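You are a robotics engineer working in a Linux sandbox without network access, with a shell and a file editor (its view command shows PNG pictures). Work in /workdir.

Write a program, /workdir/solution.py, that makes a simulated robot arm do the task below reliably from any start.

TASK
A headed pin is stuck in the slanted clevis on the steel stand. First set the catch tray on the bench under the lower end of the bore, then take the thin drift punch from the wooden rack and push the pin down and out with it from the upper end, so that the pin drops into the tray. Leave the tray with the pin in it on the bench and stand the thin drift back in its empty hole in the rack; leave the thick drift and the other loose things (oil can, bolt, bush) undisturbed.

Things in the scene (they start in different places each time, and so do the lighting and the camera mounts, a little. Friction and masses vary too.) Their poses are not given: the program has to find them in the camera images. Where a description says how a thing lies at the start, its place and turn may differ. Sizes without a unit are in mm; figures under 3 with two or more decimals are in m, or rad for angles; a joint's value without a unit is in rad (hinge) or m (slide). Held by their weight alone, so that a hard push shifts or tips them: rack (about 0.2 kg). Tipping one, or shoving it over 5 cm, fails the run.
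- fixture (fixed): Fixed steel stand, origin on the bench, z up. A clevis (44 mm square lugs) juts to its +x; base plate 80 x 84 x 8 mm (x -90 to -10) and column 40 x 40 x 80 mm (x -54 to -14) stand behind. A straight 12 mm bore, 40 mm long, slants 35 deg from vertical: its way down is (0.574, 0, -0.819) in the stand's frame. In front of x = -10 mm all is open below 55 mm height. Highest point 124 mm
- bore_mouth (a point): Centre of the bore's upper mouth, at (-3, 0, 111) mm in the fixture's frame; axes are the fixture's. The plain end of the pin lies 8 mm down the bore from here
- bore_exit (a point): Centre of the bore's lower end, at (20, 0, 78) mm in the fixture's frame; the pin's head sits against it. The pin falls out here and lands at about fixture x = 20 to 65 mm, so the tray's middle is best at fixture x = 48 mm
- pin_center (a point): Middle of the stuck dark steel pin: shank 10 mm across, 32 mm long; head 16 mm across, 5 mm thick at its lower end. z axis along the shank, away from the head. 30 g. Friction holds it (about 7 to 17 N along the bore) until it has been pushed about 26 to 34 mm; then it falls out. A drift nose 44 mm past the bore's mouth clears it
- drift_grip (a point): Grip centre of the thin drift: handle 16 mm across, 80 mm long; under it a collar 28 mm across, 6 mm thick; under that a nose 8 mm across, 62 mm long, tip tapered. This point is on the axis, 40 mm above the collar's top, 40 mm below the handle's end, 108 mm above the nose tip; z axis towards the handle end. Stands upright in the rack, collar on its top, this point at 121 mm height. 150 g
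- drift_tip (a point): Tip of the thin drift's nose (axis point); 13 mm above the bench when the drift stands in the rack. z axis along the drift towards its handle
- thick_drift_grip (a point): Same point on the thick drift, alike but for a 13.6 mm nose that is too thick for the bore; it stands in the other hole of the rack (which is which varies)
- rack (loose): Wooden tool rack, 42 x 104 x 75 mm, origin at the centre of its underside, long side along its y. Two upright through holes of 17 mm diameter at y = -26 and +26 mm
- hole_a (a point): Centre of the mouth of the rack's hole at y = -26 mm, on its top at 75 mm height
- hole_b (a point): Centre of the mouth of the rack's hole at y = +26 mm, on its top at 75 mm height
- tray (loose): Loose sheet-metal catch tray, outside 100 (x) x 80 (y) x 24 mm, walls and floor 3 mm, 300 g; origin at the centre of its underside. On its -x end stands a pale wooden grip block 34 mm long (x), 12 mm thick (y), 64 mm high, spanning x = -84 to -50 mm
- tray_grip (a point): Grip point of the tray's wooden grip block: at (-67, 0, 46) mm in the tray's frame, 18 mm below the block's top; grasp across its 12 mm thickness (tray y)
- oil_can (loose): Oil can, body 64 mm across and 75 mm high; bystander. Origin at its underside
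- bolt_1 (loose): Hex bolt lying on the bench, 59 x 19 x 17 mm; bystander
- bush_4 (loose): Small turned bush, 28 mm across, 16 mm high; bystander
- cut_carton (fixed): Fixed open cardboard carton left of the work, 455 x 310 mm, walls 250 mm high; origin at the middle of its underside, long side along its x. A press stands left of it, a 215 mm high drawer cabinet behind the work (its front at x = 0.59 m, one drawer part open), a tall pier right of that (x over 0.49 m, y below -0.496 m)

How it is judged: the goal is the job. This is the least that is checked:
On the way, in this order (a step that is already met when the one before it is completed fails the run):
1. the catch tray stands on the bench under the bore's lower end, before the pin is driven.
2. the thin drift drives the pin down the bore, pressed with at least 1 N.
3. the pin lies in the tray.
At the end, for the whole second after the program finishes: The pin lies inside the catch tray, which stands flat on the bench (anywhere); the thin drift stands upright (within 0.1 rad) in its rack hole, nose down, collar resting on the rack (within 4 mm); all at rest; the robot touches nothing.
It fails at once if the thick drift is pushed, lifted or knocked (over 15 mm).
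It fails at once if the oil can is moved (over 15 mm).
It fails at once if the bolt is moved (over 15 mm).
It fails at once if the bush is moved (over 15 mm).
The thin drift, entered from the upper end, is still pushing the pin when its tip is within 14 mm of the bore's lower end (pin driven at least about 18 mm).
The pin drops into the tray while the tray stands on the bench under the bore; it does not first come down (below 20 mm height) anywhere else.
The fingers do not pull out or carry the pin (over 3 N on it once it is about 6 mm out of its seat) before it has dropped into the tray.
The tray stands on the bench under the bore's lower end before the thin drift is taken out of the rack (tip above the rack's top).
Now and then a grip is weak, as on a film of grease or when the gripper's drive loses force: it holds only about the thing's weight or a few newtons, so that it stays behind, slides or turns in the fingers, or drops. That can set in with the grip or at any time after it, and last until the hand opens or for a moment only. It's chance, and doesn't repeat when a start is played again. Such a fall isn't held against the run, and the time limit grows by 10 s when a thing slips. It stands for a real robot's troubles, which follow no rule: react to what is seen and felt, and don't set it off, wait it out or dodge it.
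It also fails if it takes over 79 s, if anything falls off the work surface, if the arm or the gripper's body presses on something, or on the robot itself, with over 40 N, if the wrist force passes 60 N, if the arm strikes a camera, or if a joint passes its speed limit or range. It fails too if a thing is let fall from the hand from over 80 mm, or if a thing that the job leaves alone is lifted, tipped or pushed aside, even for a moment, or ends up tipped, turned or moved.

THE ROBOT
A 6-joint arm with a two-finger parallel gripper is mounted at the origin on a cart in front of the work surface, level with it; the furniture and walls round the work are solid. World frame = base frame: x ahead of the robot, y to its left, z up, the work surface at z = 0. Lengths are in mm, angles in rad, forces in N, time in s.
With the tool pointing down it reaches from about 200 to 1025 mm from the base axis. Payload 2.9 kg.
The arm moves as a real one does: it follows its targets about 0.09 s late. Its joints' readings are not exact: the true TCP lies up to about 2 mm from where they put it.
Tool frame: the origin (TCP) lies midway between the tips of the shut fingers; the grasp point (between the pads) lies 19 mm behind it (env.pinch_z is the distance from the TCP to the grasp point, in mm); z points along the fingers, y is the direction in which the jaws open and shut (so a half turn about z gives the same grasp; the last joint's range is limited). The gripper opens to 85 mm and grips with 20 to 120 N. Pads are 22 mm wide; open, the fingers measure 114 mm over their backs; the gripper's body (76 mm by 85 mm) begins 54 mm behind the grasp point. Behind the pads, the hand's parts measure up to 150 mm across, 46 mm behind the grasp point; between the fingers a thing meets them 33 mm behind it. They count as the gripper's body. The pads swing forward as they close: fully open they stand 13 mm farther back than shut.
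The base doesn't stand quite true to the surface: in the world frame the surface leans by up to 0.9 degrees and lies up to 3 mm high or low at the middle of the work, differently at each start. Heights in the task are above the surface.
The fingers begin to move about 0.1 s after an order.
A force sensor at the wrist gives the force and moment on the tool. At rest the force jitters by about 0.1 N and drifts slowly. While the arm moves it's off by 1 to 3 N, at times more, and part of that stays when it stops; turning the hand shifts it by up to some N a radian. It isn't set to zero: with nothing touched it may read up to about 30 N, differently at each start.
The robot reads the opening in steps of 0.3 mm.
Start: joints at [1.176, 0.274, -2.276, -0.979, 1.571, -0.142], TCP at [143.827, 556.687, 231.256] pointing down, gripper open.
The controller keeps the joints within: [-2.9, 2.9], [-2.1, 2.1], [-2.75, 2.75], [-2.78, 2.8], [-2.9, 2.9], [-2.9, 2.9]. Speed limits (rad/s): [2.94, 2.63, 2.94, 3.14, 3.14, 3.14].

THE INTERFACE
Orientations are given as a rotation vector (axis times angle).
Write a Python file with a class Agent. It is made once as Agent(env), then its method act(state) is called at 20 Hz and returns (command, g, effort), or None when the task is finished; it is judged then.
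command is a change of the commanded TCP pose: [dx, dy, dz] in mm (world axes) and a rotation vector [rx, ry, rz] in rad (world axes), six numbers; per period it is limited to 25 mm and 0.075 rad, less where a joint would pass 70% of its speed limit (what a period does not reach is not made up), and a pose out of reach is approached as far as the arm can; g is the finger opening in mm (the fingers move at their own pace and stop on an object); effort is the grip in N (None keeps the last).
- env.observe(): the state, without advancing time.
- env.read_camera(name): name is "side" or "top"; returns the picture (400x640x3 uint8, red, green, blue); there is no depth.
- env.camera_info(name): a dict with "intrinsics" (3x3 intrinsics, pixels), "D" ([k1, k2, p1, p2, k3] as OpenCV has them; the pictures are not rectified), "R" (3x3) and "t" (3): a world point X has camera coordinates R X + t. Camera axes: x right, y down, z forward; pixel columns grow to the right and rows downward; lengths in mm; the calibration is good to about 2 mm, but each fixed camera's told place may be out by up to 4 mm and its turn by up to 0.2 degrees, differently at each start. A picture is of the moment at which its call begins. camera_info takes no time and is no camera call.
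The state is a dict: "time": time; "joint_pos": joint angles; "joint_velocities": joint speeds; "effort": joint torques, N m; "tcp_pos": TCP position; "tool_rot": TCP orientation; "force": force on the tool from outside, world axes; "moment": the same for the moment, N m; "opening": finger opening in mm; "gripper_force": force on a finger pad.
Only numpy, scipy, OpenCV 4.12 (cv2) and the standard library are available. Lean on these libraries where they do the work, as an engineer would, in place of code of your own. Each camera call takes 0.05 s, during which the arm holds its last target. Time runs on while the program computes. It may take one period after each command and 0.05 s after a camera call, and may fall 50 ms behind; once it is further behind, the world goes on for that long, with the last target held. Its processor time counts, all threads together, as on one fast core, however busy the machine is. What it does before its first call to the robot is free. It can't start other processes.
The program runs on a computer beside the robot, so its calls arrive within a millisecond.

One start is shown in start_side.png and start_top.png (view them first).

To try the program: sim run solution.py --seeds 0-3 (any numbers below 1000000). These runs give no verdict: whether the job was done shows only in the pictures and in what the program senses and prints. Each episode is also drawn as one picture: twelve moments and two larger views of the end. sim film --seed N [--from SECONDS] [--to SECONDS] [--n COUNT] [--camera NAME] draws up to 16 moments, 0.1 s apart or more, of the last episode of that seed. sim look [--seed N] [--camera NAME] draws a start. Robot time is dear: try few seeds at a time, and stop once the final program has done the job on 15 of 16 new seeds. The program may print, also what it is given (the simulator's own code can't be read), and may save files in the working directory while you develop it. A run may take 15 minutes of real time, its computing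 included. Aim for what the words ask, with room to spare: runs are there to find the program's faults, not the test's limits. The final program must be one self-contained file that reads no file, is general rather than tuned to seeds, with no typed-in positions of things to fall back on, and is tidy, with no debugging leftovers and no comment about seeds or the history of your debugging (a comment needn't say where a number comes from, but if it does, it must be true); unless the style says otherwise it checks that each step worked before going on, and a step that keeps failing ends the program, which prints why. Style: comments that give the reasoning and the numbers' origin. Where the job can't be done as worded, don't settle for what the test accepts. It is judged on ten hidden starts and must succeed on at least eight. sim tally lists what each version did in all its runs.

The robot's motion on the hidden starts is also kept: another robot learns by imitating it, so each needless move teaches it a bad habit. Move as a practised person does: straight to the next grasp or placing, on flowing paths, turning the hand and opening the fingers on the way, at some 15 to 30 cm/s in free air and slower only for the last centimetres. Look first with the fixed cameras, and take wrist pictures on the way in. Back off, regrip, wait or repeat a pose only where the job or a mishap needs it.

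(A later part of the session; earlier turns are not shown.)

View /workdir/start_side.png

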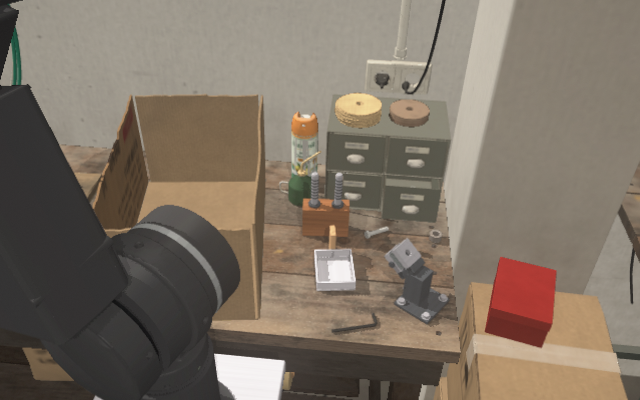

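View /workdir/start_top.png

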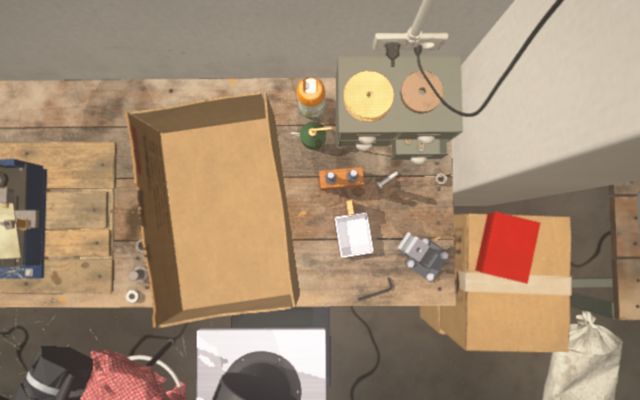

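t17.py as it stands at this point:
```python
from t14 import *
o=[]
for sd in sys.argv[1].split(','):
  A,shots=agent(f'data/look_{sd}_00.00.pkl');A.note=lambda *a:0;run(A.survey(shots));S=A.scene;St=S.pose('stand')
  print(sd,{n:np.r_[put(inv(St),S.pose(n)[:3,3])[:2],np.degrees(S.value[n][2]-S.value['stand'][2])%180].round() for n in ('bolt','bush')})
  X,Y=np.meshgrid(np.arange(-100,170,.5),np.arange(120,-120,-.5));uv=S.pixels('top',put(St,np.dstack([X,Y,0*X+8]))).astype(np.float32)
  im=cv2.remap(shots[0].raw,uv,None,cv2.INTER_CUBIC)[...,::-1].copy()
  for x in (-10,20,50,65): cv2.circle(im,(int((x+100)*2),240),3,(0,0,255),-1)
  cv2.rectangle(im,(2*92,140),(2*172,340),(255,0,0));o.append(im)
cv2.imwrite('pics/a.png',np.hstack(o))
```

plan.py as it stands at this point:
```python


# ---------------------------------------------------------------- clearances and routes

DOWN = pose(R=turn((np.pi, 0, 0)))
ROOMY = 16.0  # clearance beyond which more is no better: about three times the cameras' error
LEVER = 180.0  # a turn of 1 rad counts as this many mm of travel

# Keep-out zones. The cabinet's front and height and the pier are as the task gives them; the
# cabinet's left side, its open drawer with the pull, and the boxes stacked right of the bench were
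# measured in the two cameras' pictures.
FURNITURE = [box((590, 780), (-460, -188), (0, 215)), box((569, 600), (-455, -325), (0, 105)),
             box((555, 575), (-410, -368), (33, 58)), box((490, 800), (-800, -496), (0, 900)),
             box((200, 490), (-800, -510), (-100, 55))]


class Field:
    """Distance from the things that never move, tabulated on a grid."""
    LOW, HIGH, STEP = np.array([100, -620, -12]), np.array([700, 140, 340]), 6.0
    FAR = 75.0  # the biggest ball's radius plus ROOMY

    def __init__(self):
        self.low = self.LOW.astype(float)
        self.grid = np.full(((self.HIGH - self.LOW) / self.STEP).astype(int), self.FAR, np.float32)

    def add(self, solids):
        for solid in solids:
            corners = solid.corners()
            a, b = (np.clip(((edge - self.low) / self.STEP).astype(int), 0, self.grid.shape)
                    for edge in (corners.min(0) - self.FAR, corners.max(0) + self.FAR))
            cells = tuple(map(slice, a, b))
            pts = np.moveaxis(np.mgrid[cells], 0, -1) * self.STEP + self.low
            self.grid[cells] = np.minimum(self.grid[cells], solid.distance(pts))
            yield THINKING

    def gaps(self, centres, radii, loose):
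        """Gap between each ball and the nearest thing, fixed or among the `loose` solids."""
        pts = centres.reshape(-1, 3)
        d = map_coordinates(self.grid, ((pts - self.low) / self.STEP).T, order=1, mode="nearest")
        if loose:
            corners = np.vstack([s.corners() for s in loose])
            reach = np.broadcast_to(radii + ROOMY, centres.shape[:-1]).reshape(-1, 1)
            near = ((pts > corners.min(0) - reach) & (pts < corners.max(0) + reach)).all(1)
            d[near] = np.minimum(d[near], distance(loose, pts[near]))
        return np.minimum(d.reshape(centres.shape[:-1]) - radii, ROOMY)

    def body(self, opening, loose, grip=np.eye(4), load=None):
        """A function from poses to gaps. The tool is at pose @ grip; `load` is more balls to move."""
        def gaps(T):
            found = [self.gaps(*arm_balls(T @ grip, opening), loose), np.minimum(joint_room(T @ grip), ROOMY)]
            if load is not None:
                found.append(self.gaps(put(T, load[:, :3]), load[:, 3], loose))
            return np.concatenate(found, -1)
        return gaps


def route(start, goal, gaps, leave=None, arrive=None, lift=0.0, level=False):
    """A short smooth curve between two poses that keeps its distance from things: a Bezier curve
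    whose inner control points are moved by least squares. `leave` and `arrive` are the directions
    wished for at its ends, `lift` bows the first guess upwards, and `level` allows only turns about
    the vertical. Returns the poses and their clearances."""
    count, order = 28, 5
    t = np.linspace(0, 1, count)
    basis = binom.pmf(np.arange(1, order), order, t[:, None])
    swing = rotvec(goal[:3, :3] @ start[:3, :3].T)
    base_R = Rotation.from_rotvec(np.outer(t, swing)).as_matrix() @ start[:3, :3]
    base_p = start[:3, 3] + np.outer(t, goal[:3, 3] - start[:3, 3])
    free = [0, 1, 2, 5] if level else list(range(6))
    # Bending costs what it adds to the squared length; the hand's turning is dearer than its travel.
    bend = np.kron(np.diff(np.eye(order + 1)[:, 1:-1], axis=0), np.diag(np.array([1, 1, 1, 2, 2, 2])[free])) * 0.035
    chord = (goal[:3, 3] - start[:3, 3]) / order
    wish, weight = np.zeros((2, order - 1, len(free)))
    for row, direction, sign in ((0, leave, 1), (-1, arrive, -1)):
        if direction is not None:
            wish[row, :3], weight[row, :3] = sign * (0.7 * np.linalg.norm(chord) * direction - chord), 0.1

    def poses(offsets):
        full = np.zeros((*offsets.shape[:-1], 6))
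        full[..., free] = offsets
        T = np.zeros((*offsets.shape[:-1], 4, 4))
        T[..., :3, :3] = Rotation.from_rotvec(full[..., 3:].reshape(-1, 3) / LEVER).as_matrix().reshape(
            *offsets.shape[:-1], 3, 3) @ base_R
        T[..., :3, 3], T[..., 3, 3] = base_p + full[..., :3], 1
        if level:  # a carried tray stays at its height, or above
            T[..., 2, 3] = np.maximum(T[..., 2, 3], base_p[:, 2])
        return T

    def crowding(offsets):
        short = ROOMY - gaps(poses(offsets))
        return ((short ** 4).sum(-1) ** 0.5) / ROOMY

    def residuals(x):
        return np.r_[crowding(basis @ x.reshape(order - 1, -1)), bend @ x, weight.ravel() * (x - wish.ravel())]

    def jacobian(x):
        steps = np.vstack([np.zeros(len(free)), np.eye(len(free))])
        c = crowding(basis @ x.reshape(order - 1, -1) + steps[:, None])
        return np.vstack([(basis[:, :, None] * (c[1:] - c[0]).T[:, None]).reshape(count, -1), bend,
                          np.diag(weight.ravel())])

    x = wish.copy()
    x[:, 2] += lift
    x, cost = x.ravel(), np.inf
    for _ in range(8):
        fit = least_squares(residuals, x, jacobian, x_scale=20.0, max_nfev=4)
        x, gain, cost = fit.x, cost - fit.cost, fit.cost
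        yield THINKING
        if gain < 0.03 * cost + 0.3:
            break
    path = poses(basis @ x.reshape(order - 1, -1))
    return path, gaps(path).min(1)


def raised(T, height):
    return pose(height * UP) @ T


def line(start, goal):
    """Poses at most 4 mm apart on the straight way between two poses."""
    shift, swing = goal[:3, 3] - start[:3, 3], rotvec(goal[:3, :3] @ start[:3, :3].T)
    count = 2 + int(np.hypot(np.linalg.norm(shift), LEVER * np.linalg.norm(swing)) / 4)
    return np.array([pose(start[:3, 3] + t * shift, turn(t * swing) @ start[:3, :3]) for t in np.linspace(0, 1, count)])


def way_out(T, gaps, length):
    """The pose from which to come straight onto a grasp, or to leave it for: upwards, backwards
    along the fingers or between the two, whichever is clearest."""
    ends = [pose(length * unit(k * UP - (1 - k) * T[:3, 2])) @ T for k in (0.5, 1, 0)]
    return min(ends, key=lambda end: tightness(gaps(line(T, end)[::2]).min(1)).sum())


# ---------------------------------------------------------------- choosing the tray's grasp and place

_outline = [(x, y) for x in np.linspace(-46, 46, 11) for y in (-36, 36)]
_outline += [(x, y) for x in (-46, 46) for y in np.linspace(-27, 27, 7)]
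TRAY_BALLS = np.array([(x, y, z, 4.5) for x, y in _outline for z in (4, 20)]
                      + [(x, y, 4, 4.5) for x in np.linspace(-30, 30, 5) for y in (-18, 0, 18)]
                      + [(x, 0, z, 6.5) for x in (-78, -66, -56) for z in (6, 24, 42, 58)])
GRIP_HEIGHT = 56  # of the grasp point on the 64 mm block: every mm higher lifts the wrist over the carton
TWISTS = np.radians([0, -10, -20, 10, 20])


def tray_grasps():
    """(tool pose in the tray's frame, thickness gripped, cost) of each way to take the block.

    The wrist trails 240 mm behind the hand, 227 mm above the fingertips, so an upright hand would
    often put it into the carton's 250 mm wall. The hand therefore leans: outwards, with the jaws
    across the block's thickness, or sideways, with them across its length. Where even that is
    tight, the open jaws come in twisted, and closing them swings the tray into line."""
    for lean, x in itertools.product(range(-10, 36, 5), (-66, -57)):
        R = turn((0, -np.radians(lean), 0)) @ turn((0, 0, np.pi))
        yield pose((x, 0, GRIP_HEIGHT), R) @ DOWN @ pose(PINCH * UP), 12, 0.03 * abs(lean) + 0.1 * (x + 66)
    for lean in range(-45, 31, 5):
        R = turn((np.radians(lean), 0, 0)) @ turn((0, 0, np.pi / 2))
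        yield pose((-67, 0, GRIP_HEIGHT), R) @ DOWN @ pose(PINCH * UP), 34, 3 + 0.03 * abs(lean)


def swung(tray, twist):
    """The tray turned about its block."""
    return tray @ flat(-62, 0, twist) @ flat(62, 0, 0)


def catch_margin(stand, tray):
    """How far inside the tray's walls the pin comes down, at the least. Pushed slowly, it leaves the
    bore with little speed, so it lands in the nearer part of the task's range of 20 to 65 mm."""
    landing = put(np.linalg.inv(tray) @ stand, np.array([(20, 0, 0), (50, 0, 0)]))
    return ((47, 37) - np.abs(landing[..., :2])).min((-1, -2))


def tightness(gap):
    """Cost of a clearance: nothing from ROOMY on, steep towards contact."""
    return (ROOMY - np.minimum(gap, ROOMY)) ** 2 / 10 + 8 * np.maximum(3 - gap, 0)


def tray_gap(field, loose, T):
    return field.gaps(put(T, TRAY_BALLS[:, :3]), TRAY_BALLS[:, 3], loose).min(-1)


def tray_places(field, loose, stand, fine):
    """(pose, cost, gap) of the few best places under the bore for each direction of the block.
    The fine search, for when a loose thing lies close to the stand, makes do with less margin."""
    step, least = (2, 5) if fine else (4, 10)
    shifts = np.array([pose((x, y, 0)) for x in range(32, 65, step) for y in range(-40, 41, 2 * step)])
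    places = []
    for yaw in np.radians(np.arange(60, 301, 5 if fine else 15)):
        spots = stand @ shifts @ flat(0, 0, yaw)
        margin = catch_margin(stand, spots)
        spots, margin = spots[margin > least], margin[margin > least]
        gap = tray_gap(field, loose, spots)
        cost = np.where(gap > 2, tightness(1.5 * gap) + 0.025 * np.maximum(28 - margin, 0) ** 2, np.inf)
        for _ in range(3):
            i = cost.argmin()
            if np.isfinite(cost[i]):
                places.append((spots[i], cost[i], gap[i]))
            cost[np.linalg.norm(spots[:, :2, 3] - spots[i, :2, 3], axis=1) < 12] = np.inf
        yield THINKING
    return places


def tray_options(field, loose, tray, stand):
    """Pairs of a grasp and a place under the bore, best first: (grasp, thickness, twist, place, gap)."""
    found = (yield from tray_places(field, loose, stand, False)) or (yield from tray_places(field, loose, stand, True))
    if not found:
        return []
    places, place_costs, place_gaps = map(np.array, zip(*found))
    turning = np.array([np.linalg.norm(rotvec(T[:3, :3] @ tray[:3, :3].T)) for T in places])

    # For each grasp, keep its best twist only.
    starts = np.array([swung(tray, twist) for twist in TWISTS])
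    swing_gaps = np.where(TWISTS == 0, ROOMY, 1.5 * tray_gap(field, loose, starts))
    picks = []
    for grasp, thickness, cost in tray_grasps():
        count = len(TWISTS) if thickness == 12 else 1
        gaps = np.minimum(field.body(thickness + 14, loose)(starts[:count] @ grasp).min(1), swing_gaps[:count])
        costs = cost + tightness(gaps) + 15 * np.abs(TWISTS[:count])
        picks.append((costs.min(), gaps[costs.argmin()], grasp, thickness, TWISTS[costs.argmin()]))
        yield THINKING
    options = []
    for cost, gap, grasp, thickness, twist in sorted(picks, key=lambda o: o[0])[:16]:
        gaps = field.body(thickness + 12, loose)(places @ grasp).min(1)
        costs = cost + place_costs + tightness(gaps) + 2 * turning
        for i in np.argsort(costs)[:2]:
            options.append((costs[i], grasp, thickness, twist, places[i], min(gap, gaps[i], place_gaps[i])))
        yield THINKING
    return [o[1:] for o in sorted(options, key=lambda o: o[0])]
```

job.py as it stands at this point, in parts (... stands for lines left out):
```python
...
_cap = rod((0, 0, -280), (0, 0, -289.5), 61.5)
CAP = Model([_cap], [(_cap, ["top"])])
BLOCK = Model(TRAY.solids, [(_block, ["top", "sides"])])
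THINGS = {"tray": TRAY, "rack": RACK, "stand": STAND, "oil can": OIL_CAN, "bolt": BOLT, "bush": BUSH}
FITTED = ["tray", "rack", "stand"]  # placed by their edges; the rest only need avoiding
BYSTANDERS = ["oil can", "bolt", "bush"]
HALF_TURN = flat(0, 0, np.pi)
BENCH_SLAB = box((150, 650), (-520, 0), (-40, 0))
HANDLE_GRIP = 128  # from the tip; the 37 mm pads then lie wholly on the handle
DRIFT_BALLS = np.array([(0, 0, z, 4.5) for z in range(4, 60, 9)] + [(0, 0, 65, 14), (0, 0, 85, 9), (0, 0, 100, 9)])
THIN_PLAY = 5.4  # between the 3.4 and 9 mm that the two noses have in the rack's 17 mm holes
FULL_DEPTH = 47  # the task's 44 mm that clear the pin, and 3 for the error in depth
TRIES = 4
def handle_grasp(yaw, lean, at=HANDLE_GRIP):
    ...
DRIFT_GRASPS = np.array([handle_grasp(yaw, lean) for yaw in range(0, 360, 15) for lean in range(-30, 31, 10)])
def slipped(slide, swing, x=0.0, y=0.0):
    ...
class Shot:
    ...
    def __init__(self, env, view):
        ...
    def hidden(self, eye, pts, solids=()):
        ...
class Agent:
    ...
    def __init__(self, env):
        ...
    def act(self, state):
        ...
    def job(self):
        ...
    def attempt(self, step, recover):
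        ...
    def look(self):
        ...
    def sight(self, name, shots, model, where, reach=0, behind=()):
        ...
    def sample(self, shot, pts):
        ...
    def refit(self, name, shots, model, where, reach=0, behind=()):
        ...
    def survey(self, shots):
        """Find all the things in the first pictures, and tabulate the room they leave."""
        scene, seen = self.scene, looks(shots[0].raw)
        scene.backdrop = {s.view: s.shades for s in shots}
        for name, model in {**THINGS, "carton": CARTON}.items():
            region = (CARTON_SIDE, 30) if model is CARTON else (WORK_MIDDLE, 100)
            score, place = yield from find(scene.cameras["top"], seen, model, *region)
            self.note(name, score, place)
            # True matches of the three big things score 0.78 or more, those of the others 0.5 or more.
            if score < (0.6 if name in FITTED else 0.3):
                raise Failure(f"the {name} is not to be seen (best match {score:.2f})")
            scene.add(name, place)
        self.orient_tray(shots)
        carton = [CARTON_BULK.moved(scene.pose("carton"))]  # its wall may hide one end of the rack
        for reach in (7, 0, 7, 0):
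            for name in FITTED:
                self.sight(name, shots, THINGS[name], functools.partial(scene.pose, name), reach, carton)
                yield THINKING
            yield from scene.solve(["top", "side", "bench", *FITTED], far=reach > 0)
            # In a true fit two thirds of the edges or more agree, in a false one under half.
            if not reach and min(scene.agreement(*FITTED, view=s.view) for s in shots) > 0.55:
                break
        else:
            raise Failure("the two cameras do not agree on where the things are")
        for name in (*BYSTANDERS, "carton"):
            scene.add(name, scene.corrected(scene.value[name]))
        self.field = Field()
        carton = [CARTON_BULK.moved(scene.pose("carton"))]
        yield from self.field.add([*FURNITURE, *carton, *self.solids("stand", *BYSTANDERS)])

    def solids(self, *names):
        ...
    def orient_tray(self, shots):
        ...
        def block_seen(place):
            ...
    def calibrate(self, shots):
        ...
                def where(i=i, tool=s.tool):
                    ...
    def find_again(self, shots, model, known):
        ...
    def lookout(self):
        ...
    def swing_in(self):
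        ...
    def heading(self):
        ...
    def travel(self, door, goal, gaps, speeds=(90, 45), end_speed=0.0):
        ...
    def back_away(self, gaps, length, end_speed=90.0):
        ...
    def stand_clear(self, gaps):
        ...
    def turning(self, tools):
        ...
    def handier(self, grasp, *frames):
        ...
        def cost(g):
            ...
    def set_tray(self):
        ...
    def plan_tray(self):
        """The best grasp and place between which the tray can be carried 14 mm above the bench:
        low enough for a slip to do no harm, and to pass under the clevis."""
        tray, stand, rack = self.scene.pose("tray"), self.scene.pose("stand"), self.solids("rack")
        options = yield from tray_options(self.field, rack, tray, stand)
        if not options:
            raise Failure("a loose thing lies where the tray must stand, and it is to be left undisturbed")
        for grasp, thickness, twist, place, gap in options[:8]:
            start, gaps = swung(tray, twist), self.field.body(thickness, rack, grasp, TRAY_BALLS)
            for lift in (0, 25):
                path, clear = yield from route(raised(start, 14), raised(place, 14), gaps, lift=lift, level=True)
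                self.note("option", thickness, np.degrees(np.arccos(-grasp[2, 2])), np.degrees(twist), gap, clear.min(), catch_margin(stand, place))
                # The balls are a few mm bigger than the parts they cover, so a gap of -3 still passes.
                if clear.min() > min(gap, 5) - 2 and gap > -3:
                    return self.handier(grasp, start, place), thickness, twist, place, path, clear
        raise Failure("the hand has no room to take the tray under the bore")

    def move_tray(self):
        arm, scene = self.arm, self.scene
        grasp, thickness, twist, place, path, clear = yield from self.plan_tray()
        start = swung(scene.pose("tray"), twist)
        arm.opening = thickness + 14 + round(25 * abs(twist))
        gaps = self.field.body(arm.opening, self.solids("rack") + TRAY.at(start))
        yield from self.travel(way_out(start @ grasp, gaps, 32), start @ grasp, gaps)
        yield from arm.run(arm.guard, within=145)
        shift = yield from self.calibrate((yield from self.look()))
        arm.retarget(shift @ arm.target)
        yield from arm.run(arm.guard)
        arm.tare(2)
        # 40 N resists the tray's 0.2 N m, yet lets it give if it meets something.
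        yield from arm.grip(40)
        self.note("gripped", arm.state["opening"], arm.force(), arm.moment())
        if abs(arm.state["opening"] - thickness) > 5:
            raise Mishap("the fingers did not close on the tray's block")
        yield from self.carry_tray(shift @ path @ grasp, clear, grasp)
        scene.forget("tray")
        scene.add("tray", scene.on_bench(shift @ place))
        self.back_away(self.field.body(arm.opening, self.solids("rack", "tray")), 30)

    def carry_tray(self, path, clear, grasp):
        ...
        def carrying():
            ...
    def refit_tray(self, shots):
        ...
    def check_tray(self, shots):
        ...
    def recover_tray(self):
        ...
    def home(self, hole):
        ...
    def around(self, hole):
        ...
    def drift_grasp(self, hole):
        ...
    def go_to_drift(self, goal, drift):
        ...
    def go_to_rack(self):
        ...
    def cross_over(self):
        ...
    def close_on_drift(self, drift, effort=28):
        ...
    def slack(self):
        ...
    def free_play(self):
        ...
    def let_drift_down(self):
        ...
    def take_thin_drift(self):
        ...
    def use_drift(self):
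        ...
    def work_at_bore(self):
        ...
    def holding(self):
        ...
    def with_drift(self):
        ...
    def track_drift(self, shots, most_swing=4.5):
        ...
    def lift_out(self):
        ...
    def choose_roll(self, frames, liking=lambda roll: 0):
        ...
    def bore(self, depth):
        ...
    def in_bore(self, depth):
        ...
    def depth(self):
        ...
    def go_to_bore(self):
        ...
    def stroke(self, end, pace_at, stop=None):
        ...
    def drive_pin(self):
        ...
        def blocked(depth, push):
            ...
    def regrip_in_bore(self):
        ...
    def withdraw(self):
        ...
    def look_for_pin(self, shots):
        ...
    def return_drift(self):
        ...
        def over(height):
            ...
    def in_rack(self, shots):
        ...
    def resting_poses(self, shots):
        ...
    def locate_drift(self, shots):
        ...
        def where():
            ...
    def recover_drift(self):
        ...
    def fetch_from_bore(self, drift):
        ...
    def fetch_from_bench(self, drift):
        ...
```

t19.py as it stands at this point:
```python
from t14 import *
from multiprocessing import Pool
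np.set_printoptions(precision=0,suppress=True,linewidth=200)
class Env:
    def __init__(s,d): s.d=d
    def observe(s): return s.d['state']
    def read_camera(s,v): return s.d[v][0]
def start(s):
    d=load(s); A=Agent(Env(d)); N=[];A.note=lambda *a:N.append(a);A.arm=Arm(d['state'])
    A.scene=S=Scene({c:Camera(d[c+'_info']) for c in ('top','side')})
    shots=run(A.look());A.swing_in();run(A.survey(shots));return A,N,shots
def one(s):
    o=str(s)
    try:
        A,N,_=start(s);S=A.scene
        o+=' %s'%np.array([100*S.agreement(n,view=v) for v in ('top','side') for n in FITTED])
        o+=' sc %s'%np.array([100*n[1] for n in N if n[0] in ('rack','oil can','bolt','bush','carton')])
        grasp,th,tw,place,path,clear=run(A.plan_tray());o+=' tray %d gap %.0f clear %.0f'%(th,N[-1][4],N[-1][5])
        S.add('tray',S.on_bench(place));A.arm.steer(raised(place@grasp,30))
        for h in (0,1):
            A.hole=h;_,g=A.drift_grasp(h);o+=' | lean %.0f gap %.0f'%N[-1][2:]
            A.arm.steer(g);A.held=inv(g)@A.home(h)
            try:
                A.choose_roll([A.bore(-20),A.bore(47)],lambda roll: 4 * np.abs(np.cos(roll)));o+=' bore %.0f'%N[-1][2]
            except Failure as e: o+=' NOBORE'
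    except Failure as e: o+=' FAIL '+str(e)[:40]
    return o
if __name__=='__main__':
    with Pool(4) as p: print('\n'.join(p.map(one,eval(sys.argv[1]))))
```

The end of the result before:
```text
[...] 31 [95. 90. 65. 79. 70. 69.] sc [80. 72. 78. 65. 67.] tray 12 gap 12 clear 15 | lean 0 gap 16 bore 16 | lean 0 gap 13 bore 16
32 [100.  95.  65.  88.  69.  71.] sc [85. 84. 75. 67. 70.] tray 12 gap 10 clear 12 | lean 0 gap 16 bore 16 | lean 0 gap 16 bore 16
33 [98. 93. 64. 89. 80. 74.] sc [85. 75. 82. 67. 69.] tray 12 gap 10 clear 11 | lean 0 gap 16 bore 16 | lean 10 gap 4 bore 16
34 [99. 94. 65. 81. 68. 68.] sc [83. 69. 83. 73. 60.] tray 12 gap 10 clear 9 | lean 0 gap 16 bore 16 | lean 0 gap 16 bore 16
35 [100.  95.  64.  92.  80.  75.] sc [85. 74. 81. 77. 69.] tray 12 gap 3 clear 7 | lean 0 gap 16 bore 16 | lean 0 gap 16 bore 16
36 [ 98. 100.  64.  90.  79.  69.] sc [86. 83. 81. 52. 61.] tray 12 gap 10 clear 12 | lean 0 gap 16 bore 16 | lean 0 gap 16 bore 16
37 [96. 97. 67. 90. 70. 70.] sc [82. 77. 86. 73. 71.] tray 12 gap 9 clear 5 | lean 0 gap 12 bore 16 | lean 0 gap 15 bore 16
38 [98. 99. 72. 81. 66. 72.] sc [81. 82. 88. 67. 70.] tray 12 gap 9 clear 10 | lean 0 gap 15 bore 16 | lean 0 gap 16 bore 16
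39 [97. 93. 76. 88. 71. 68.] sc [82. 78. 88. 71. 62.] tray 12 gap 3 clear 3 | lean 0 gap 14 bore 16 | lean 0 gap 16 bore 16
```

```bash
cd /workdir; cat > t20.py <<'E'
from t19 import *
o=[]
for sd in eval(sys.argv[1]):
  A,N,shots=start(sd);S=A.scene;St=S.pose('stand');n0=len(N)
  opts=run(tray_options(A.field,A.solids('rack'),S.pose('tray'),St))
  try: run(A.plan_tray())
  except Failure: pass
  print(sd,[tuple(int(round(x)) for x in n[1:]) for n in N[n0:]][:16:2])
  u=S.pixels('top',(450,-250,0)).astype(int)-100
  im=cv2.resize(cv2.getRectSubPix(shots[0].raw,(200,200),tuple(u+99.5))[...,::-1],None,fx=2.5,fy=2.5,interpolation=cv2.INTER_CUBIC)
  def draw(sol,c):
    for s in sol: cv2.polylines(im,[cv2.convexHull(np.int32((S.pixels('top',s.corners())-u+.5)*2.5))],True,c,1)
  draw(A.solids('bolt','bush'),(0,0,255));draw([CARTON_BULK.moved(S.pose('carton'))],(0,200,0))
  if opts: draw(TRAY.at(opts[0][3]),(255,0,0))
  cv2.putText(im,str(sd),(5,20),0,.7,(255,255,255),2);o.append(im)
cv2.imwrite('pics/a.png',np.vstack([np.hstack(o[:3]),np.hstack(o[3:6])]))
E
python3 t20.py "[200,222,223,227,228,251]"
```

View /workdir/pics/a.png

```text
200 []
222 []
223 [(34, 15, 0, -11, -7, 13), (34, 15, 0, -11, -7, 17), (34, 20, 0, -13, -13, 13), (12, 35, -10, -14, -12, 12), (12, 35, -10, -14, -12, 12), (34, 20, 0, -13, -13, 17), (12, 30, -10, -15, -12, 12), (12, 30, -10, -15, -12, 12)]
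227 [(34, 20, 0, -12, -9, 12), (34, 15, 0, -18, -17, 12), (34, 15, 0, -18, -17, 19), (34, 20, 0, -12, -9, 19), (34, 25, 0, -14, -5, 12), (34, 25, 0, -18, -12, 19), (34, 30, 0, -22, -15, 12), (34, 30, 0, -23, -19, 19)]
228 [(12, 25, 0, 9, -1, 17), (12, 20, 0, 9, 0, 17), (12, 25, 0, 7, 0, 12), (12, 30, 0, 7, -2, 12), (12, 20, 0, 7, 1, 12), (12, 30, 0, 8, 0, 17), (12, 25, 0, 8, 0, 17), (12, 30, 0, 7, -1, 12)]
251 [(12, 10, -10, 2, -5, 21), (12, 10, -10, 1, -6, 11), (12, 15, -10, -2, -8, 21), (12, 10, 0, -3, -6, 21), (12, 10, 0, -3, -6, 11), (12, 15, -10, -2, -6, 11), (12, 20, -20, -7, -7, 21), (12, 15, -20, -7, -7, 21)]
```

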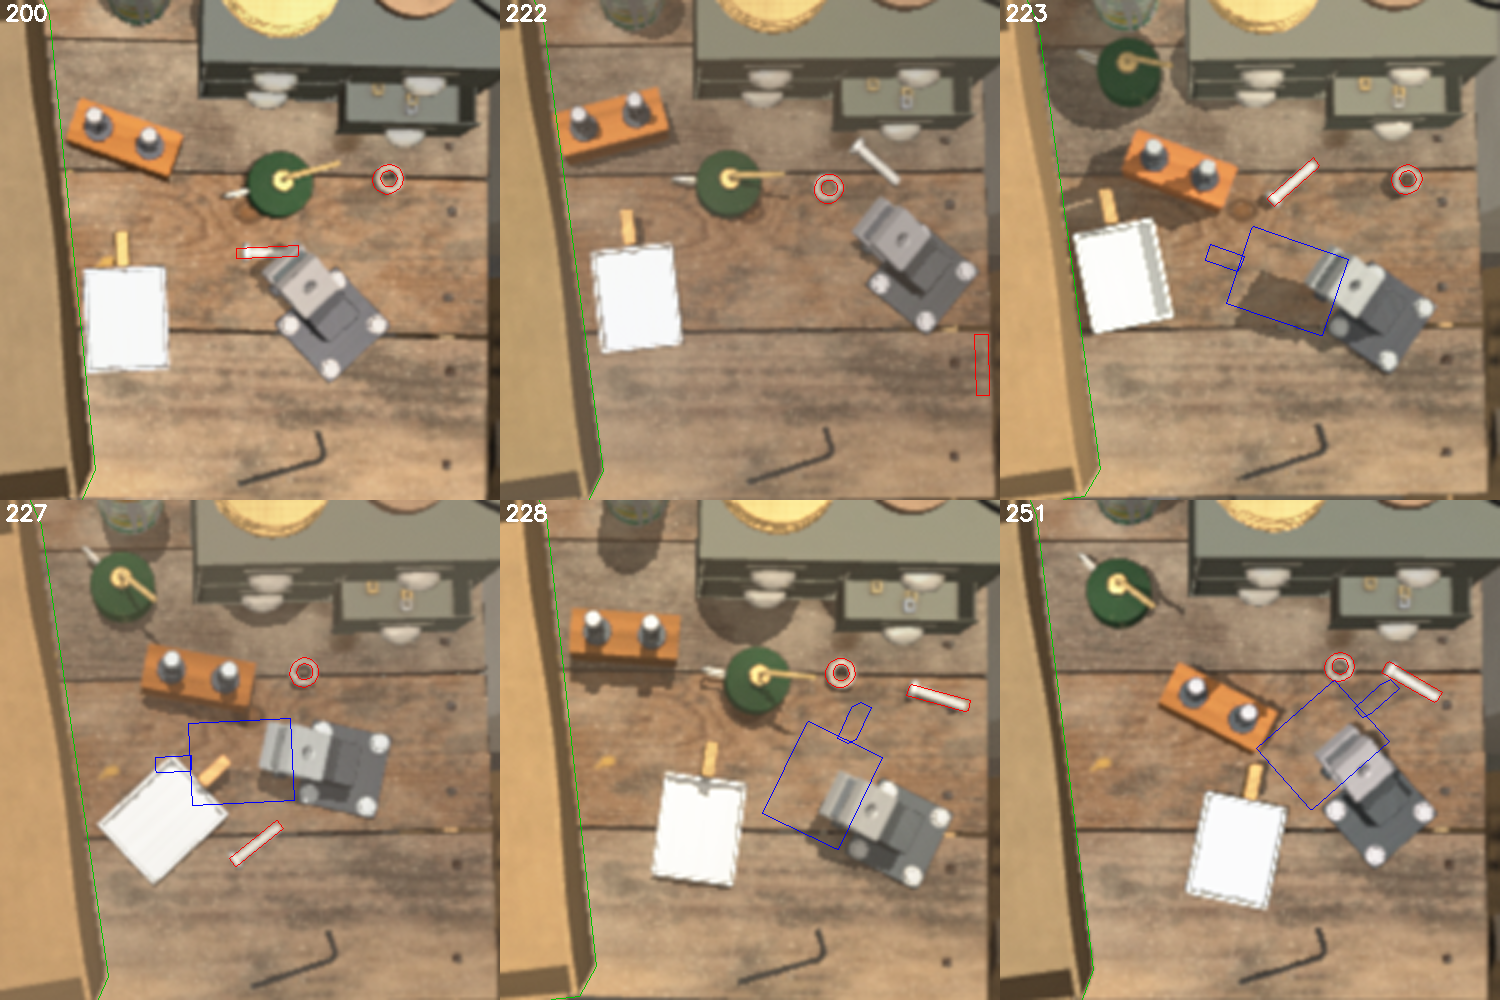

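```bash
cd /workdir; cat > t21.py <<'E'
from t19 import *
def why(A,T,op):
    c,r=arm_balls(T,op);S=A.scene;nh=len(hand_balls(op))
    obs={'furn':FURNITURE,'carton':[CARTON_BULK.moved(S.pose('carton'))],**{n:A.solids(n) for n in ('stand','rack',*BYSTANDERS)}}
    o=[]
    for n,s in obs.items():
        g=distance(s,c)-r;i=g.argmin()
        if g[i]<6: o.append('%s:%s %.0f'%(n,'hand%d'%hand_balls(op)[i,2] if i<nh else 'tube' if i<nh+7 else 'j4',g[i]))
    if joint_room(T).min()<6: o.append('joint%d %.0f'%(joint_room(T).argmin()+1,joint_room(T).min()))
    return o
for sd in eval(sys.argv[1]):
  A,N,shots=start(sd);S=A.scene;St=S.pose('stand');tray=S.pose('tray');rack=A.solids('rack')
  P=run(tray_places(A.field,rack,St,False))
  print(sd,'places',sorted({int(round(np.degrees(np.arctan2(*(inv(St)@p[0])[[1,0],0]))%360)) for p in P}))
  G=list(tray_grasps())
  st=[max((A.field.body(th+14,rack)(swung(tray,tw)@g).min(),tw) for tw in (TWISTS if th==12 else [0])) for g,th,c in G]
  pl=[max((min(A.field.body(th+12,rack)(p[0]@g).min(),p[2]),i) for i,p in enumerate(P)) for g,th,c in G]
  for name,key in (('start',lambda i:st[i][0]),('place',lambda i:pl[i][0]),('both',lambda i:min(st[i][0],pl[i][0]))):
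    i=max(range(len(G)),key=key);g,th,_=G[i]
    print('  best',name,th,'lean %.0f'%np.degrees(np.arccos(-g[2,2])),'start %.0f'%st[i][0],why(A,swung(tray,st[i][1])@g,th+14),'place %.0f'%pl[i][0],why(A,P[pl[i][1]][0]@g,th+12))
  o=run(tray_options(A.field,rack,tray,St))[0];grasp,th,tw,place,gap=o
  gaps=A.field.body(th,rack,grasp,TRAY_BALLS);path,clear=run(route(raised(swung(tray,tw),14),raised(place,14),gaps,level=True))
  k=clear.argmin();print('  path',clear[::2],why(A,path[k]@grasp,th),'tray %.0f'%tray_gap(A.field,rack,path[k]))
E
python3 t21.py "[223,227,228,251,224,13]"
```

```text
223 places [60, 75, 90, 105, 150, 165, 180, 195, 210, 225, 240, 255, 270, 285]
  best start 34 lean 15 start -11 ['carton:j4 -11', 'rack:hand-110 -7'] place 2 []
  best place 12 lean 10 start -54 ['carton:j4 -54'] place 10 []
  best both 34 lean 15 start -11 ['carton:j4 -11', 'rack:hand-110 -7'] place 2 []
  path [-7. 14. 16. 16. 16. 16. 16. 16. 16. 15. 16. 16. 16. 11.] ['carton:j4 3', 'rack:hand-110 -7'] tray 8
227 places [180, 195]
  best start 12 lean 15 start 13 [] place -56 ['carton:tube -56']
  best place 34 lean 15 start -18 ['carton:j4 -19', 'stand:hand-62 -9'] place 3 ['carton:tube 3']
  best both 34 lean 20 start -12 ['carton:j4 -12', 'stand:hand-62 -12'] place 1 ['rack:hand-138 1']
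  path [-9. 12. 16. 16. 16. 16. 16. 16. 16. 16. 16. 11. 15. 11.] ['carton:j4 -10', 'stand:hand-53 -2'] tray 14
228 places [60, 75, 90, 105, 120, 150, 165, 180, 195, 210, 225, 240, 255, 270, 285, 300]
  best start 12 lean 15 start 16 [] place 7 []
  best place 34 lean 25 start 11 [] place 12 []
  best both 34 lean 25 start 11 [] place 12 []
  path [16. 16. 16. 16. 16. 16. 15. 13. 10.  4. -1.  4.  9. 10.] ['stand:hand-7 5', 'oil can:hand-84 -2'] tray 7
251 places [90, 105, 270, 285]
  best start 12 lean 10 start 6 ['rack:hand-110 6'] place 2 []
  best place 12 lean 10 start -7 ['carton:j4 -8'] place 2 []
  best both 12 lean 10 start 6 ['rack:hand-110 6'] place 2 []
  path [ 6. 16. 16. 16. 16. 16.  7. -3. -4.  1.  3.  4.  7.  4.] ['stand:hand-7 -5', 'rack:hand-73 2'] tray -2
224 places [60, 75, 90, 105, 120, 135, 150, 165, 180, 195, 210, 225, 240, 255, 270, 285, 300]
  best start 12 lean 10 start -2 ['carton:j4 -2', 'rack:hand-110 2'] place 11 []
  best place 12 lean 10 start -23 ['carton:tube -23'] place 11 []
  best both 12 lean 10 start -2 ['carton:j4 -2', 'rack:hand-110 2'] place 11 []
  path [ 2. 16. 16. 15. 14. 15. 15. 15. 15. 15. 16. 16. 16. 16.] ['rack:hand-110 2'] tray 13
13 places [60, 75, 90, 105, 120, 135, 150, 165, 180, 195, 210, 225, 240, 255, 270, 285, 300]
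  best start 12 lean 15 start -1 ['carton:j4 -1', 'rack:hand-138 6'] place 11 []
  best place 34 lean 40 start -20 ['furn:hand-258 -0', 'rack:hand-138 -20'] place 12 []
  best both 12 lean 15 start -1 ['carton:j4 -1', 'rack:hand-138 6'] place 11 []
  path [11. 14. 15. 15. 16. 16. 16. 16. 16. 16. 16. 16. 16. 14.] [] tray 16
```

```bash
cd /workdir; cp plan.py plan.bak; cp job.py job.bak; python3 - <<'E'
def sub(f,*pairs):
    s=open(f).read()
    for a,b in pairs:
        assert a in s,a
        s=s.replace(a,b)
    open(f,'w').write(s)
sub('plan.py',
('def tray_grasps():','def tray_grasps(by_wall):'),
('''    tight, the open jaws come in twisted, and closing them swings the tray into line."""''','''    tight, the open jaws come in twisted, and closing them swings the tray into line. Where the
    block cannot be reached at all, the fingertips pinch the upper 17 mm of a 3 mm wall."""'''),
('''34, 3 + 0.03 * abs(lean)
''','''34, 3 + 0.03 * abs(lean)
    walls = [flat(x, y, 0) for x in (-28, 0, 28) for y in (-38.5, 38.5)] + [flat(48.5, y, np.pi / 2) for y in (-18, 18)]
    for wall, lean in itertools.product(walls if by_wall else [], np.radians(range(-40, 41, 10))):
        yield wall @ pose((7 + 11 * abs(np.sin(lean))) * UP, turn((0, lean, 0))) @ DOWN, 3, 6 + 2 * abs(lean)
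'''),
('''def tray_options(field, loose, tray, stand):
    """Pairs of a grasp and a place under the bore, best first: (grasp, thickness, twist, place, gap)."""
    found = (yield from tray_places(field, loose, stand, False)) or (yield from tray_places(field, loose, stand, True))
''','''def tray_options(field, loose, tray, stand, thorough):
    """Pairs of a grasp and a place under the bore, best first: (grasp, thickness, twist, place, gap)."""
    found = yield from tray_places(field, loose, stand, thorough)
'''),
('in tray_grasps():','in tray_grasps(thorough):'),
('key=lambda o: o[0])[:16]:','key=lambda o: o[0])[:60 if thorough else 16]:'),
('''        for i in np.argsort(costs)[:2]:
            options.append((costs[i], grasp, thickness, twist, places[i], min(gap, gaps[i], place_gaps[i])))
''','''        for _ in range(2):  # two places that face different ways
            i = costs.argmin()
            options.append((costs[i], grasp, thickness, twist, places[i], min(gap, gaps[i], place_gaps[i])))
            costs[places[:, :3, 0] @ places[i, :3, 0] > 0.9] += 1000
'''))
s=open('job.py').read()
a=s.index("        options = yield from tray_options"); b=s.index("    def move_tray")
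s=s[:a]+'''        plans = []
        for thorough, count in ((False, 4), (True, 14)):
            options = yield from tray_options(self.field, rack, tray, stand, thorough)
            for (grasp, thickness, twist, place, gap), lift in itertools.product(options[:count], (0, 25)):
                if gap < -3:
                    continue
                start, gaps = swung(tray, twist), self.field.body(thickness, rack, grasp, TRAY_BALLS)
                path, clear = yield from route(raised(start, 14), raised(place, 14), gaps, lift=lift, level=True)
                self.note("option", thickness, np.degrees(np.arccos(-grasp[2, 2])), np.degrees(twist), gap, clear.min(), catch_margin(stand, place))
                room = min(gap, clear.min())
                plans.append((room, (self.handier(grasp, start, place), thickness, twist, place, path, clear)))
                if room > 1.5:
                    return plans[-1][1]
        if not options:
            raise Failure("a loose thing lies where the tray must stand, and it is to be left undisturbed")
        # The balls are a few mm bigger than the parts they cover, so a little overlap still passes.
        room, plan = max(plans, key=lambda p: p[0], default=(-np.inf, None))
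        if room < -2.5:
            raise Failure("the hand has no room to take the tray under the bore")
        return plan

'''+s[b:]
s=s.replace('''        if abs(arm.state["opening"] - thickness) > 5:
            raise Mishap("the fingers did not close on the tray's block")''','''        if abs(arm.state["opening"] - thickness) > min(5, 0.7 * thickness):
            raise Mishap("the fingers did not close on the tray")''')
s=s.replace('''        scene.backdrop = {s.view: s.shades for s in shots}
''','''        scene.backdrop = {s.view: s.shades for s in shots}
        paint_out(scene.cameras["top"], seen, FURNITURE[:3])  # the cabinet's pulls look like bolts
''')
open('job.py','w').write(s)
s=open('t19.py').read()
s=s.replace("grasp,th,tw,place,path,clear=run(A.plan_tray());o+=' tray %d gap %.0f clear %.0f'%(th,N[-1][4],N[-1][5])","t=time.process_time();grasp,th,tw,place,path,clear=run(A.plan_tray());o+=' tray %d tw %.0f gap %.0f clear %.0f margin %.0f t=%.1f'%(th,57*tw,A.field.body(th+14,A.solids('rack'))(np.array([swung(S.pose('tray'),tw),place])@grasp).min(),clear.min(),catch_margin(S.pose('stand'),place),time.process_time()-t)")
open('t19.py','w').write(s)
E
python3 t19.py "[223,227,228,251,224,13,206,207,216,222,9,200,247,108,218,234]" | cut -d' ' -f1,8-
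```

```text
223 sc [83. 81. 80. 66. 64.] tray 3 tw 0 gap 16 clear 8 margin 12 t=1.4 | lean 0 gap 16 bore 16 | lean 0 gap 16 bore 16
227 sc [87. 84. 84. 72. 69.] FAIL the hand has no room to take the tray un
228 sc [83. 84. 78. 67. 75.] tray 12 tw 0 gap 13 clear 5 margin 17 t=4.5 | lean 0 gap 16 bore 16 | lean 10 gap 16 bore 16
251 sc [86. 85. 75. 69. 69.] FAIL the hand has no room to take the tray un
224 sc [84. 79. 75. 67. 72.] tray 3 tw 0 gap 9 clear 8 margin 13 t=2.1 | lean 0 gap 16 bore 16 | lean 0 gap 16 bore 16
13 91.  69.  71.] sc [85. 76. 78. 76. 70.] tray 3 tw 0 gap 6 clear 7 margin 14 t=2.4 | lean 0 gap 14 bore 15 | lean 10 gap 14 bore 16
206 sc [83. 71. 78. 62. 68.] tray 12 tw -10 gap 2 clear 9 margin 17 t=0.3 | lean 0 gap 16 bore 16 | lean 10 gap 10 bore 16
207 sc [87. 68. 78. 65. 67.] tray 12 tw 0 gap 2 clear 2 margin 17 t=0.8 | lean 10 gap 14 bore 16 | lean 0 gap 15 bore 16
216 sc [86. 78. 82. 71. 71.] tray 34 tw 0 gap 11 clear 5 margin 10 t=0.3 | lean 0 gap 16 bore 16 | lean 0 gap 16 bore 16
222 sc [82. 84. 71. 68. 71.] FAIL a loose thing lies where the tray must s
9 sc [79. 74. 52. 74. 67.] tray 34 tw 0 gap 11 clear 13 margin 15 t=0.3 | lean 0 gap 11 bore 16 | lean 0 gap 16 bore 16
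200 sc [84. 83. 61. 69. 65.] FAIL a loose thing lies where the tray must s
247 88.  76.  71.] sc [83. 84. 78. 76. 67.] tray 34 tw 0 gap 2 clear 10 margin 13 t=0.3 | lean 10 gap 9 bore 16 | lean 0 gap 16 bore 16
108 sc [78. 73. 74. 67. 74.] tray 34 tw 0 gap 2 clear 2 margin 15 t=0.3 | lean 0 gap 16 bore 16 | lean 20 gap -7 bore 15
218 sc [87. 81. 74. 74. 64.] tray 12 tw -10 gap 11 clear 11 margin 17 t=0.3 | lean 0 gap 16 bore 16 | lean 0 gap 16 bore 16
234 sc [88. 84. 65. 67. 61.] tray 12 tw 0 gap 7 clear 4 margin 11 t=0.3 | lean 0 gap 16 bore 16 | lean 0 gap 16 bore 16
```

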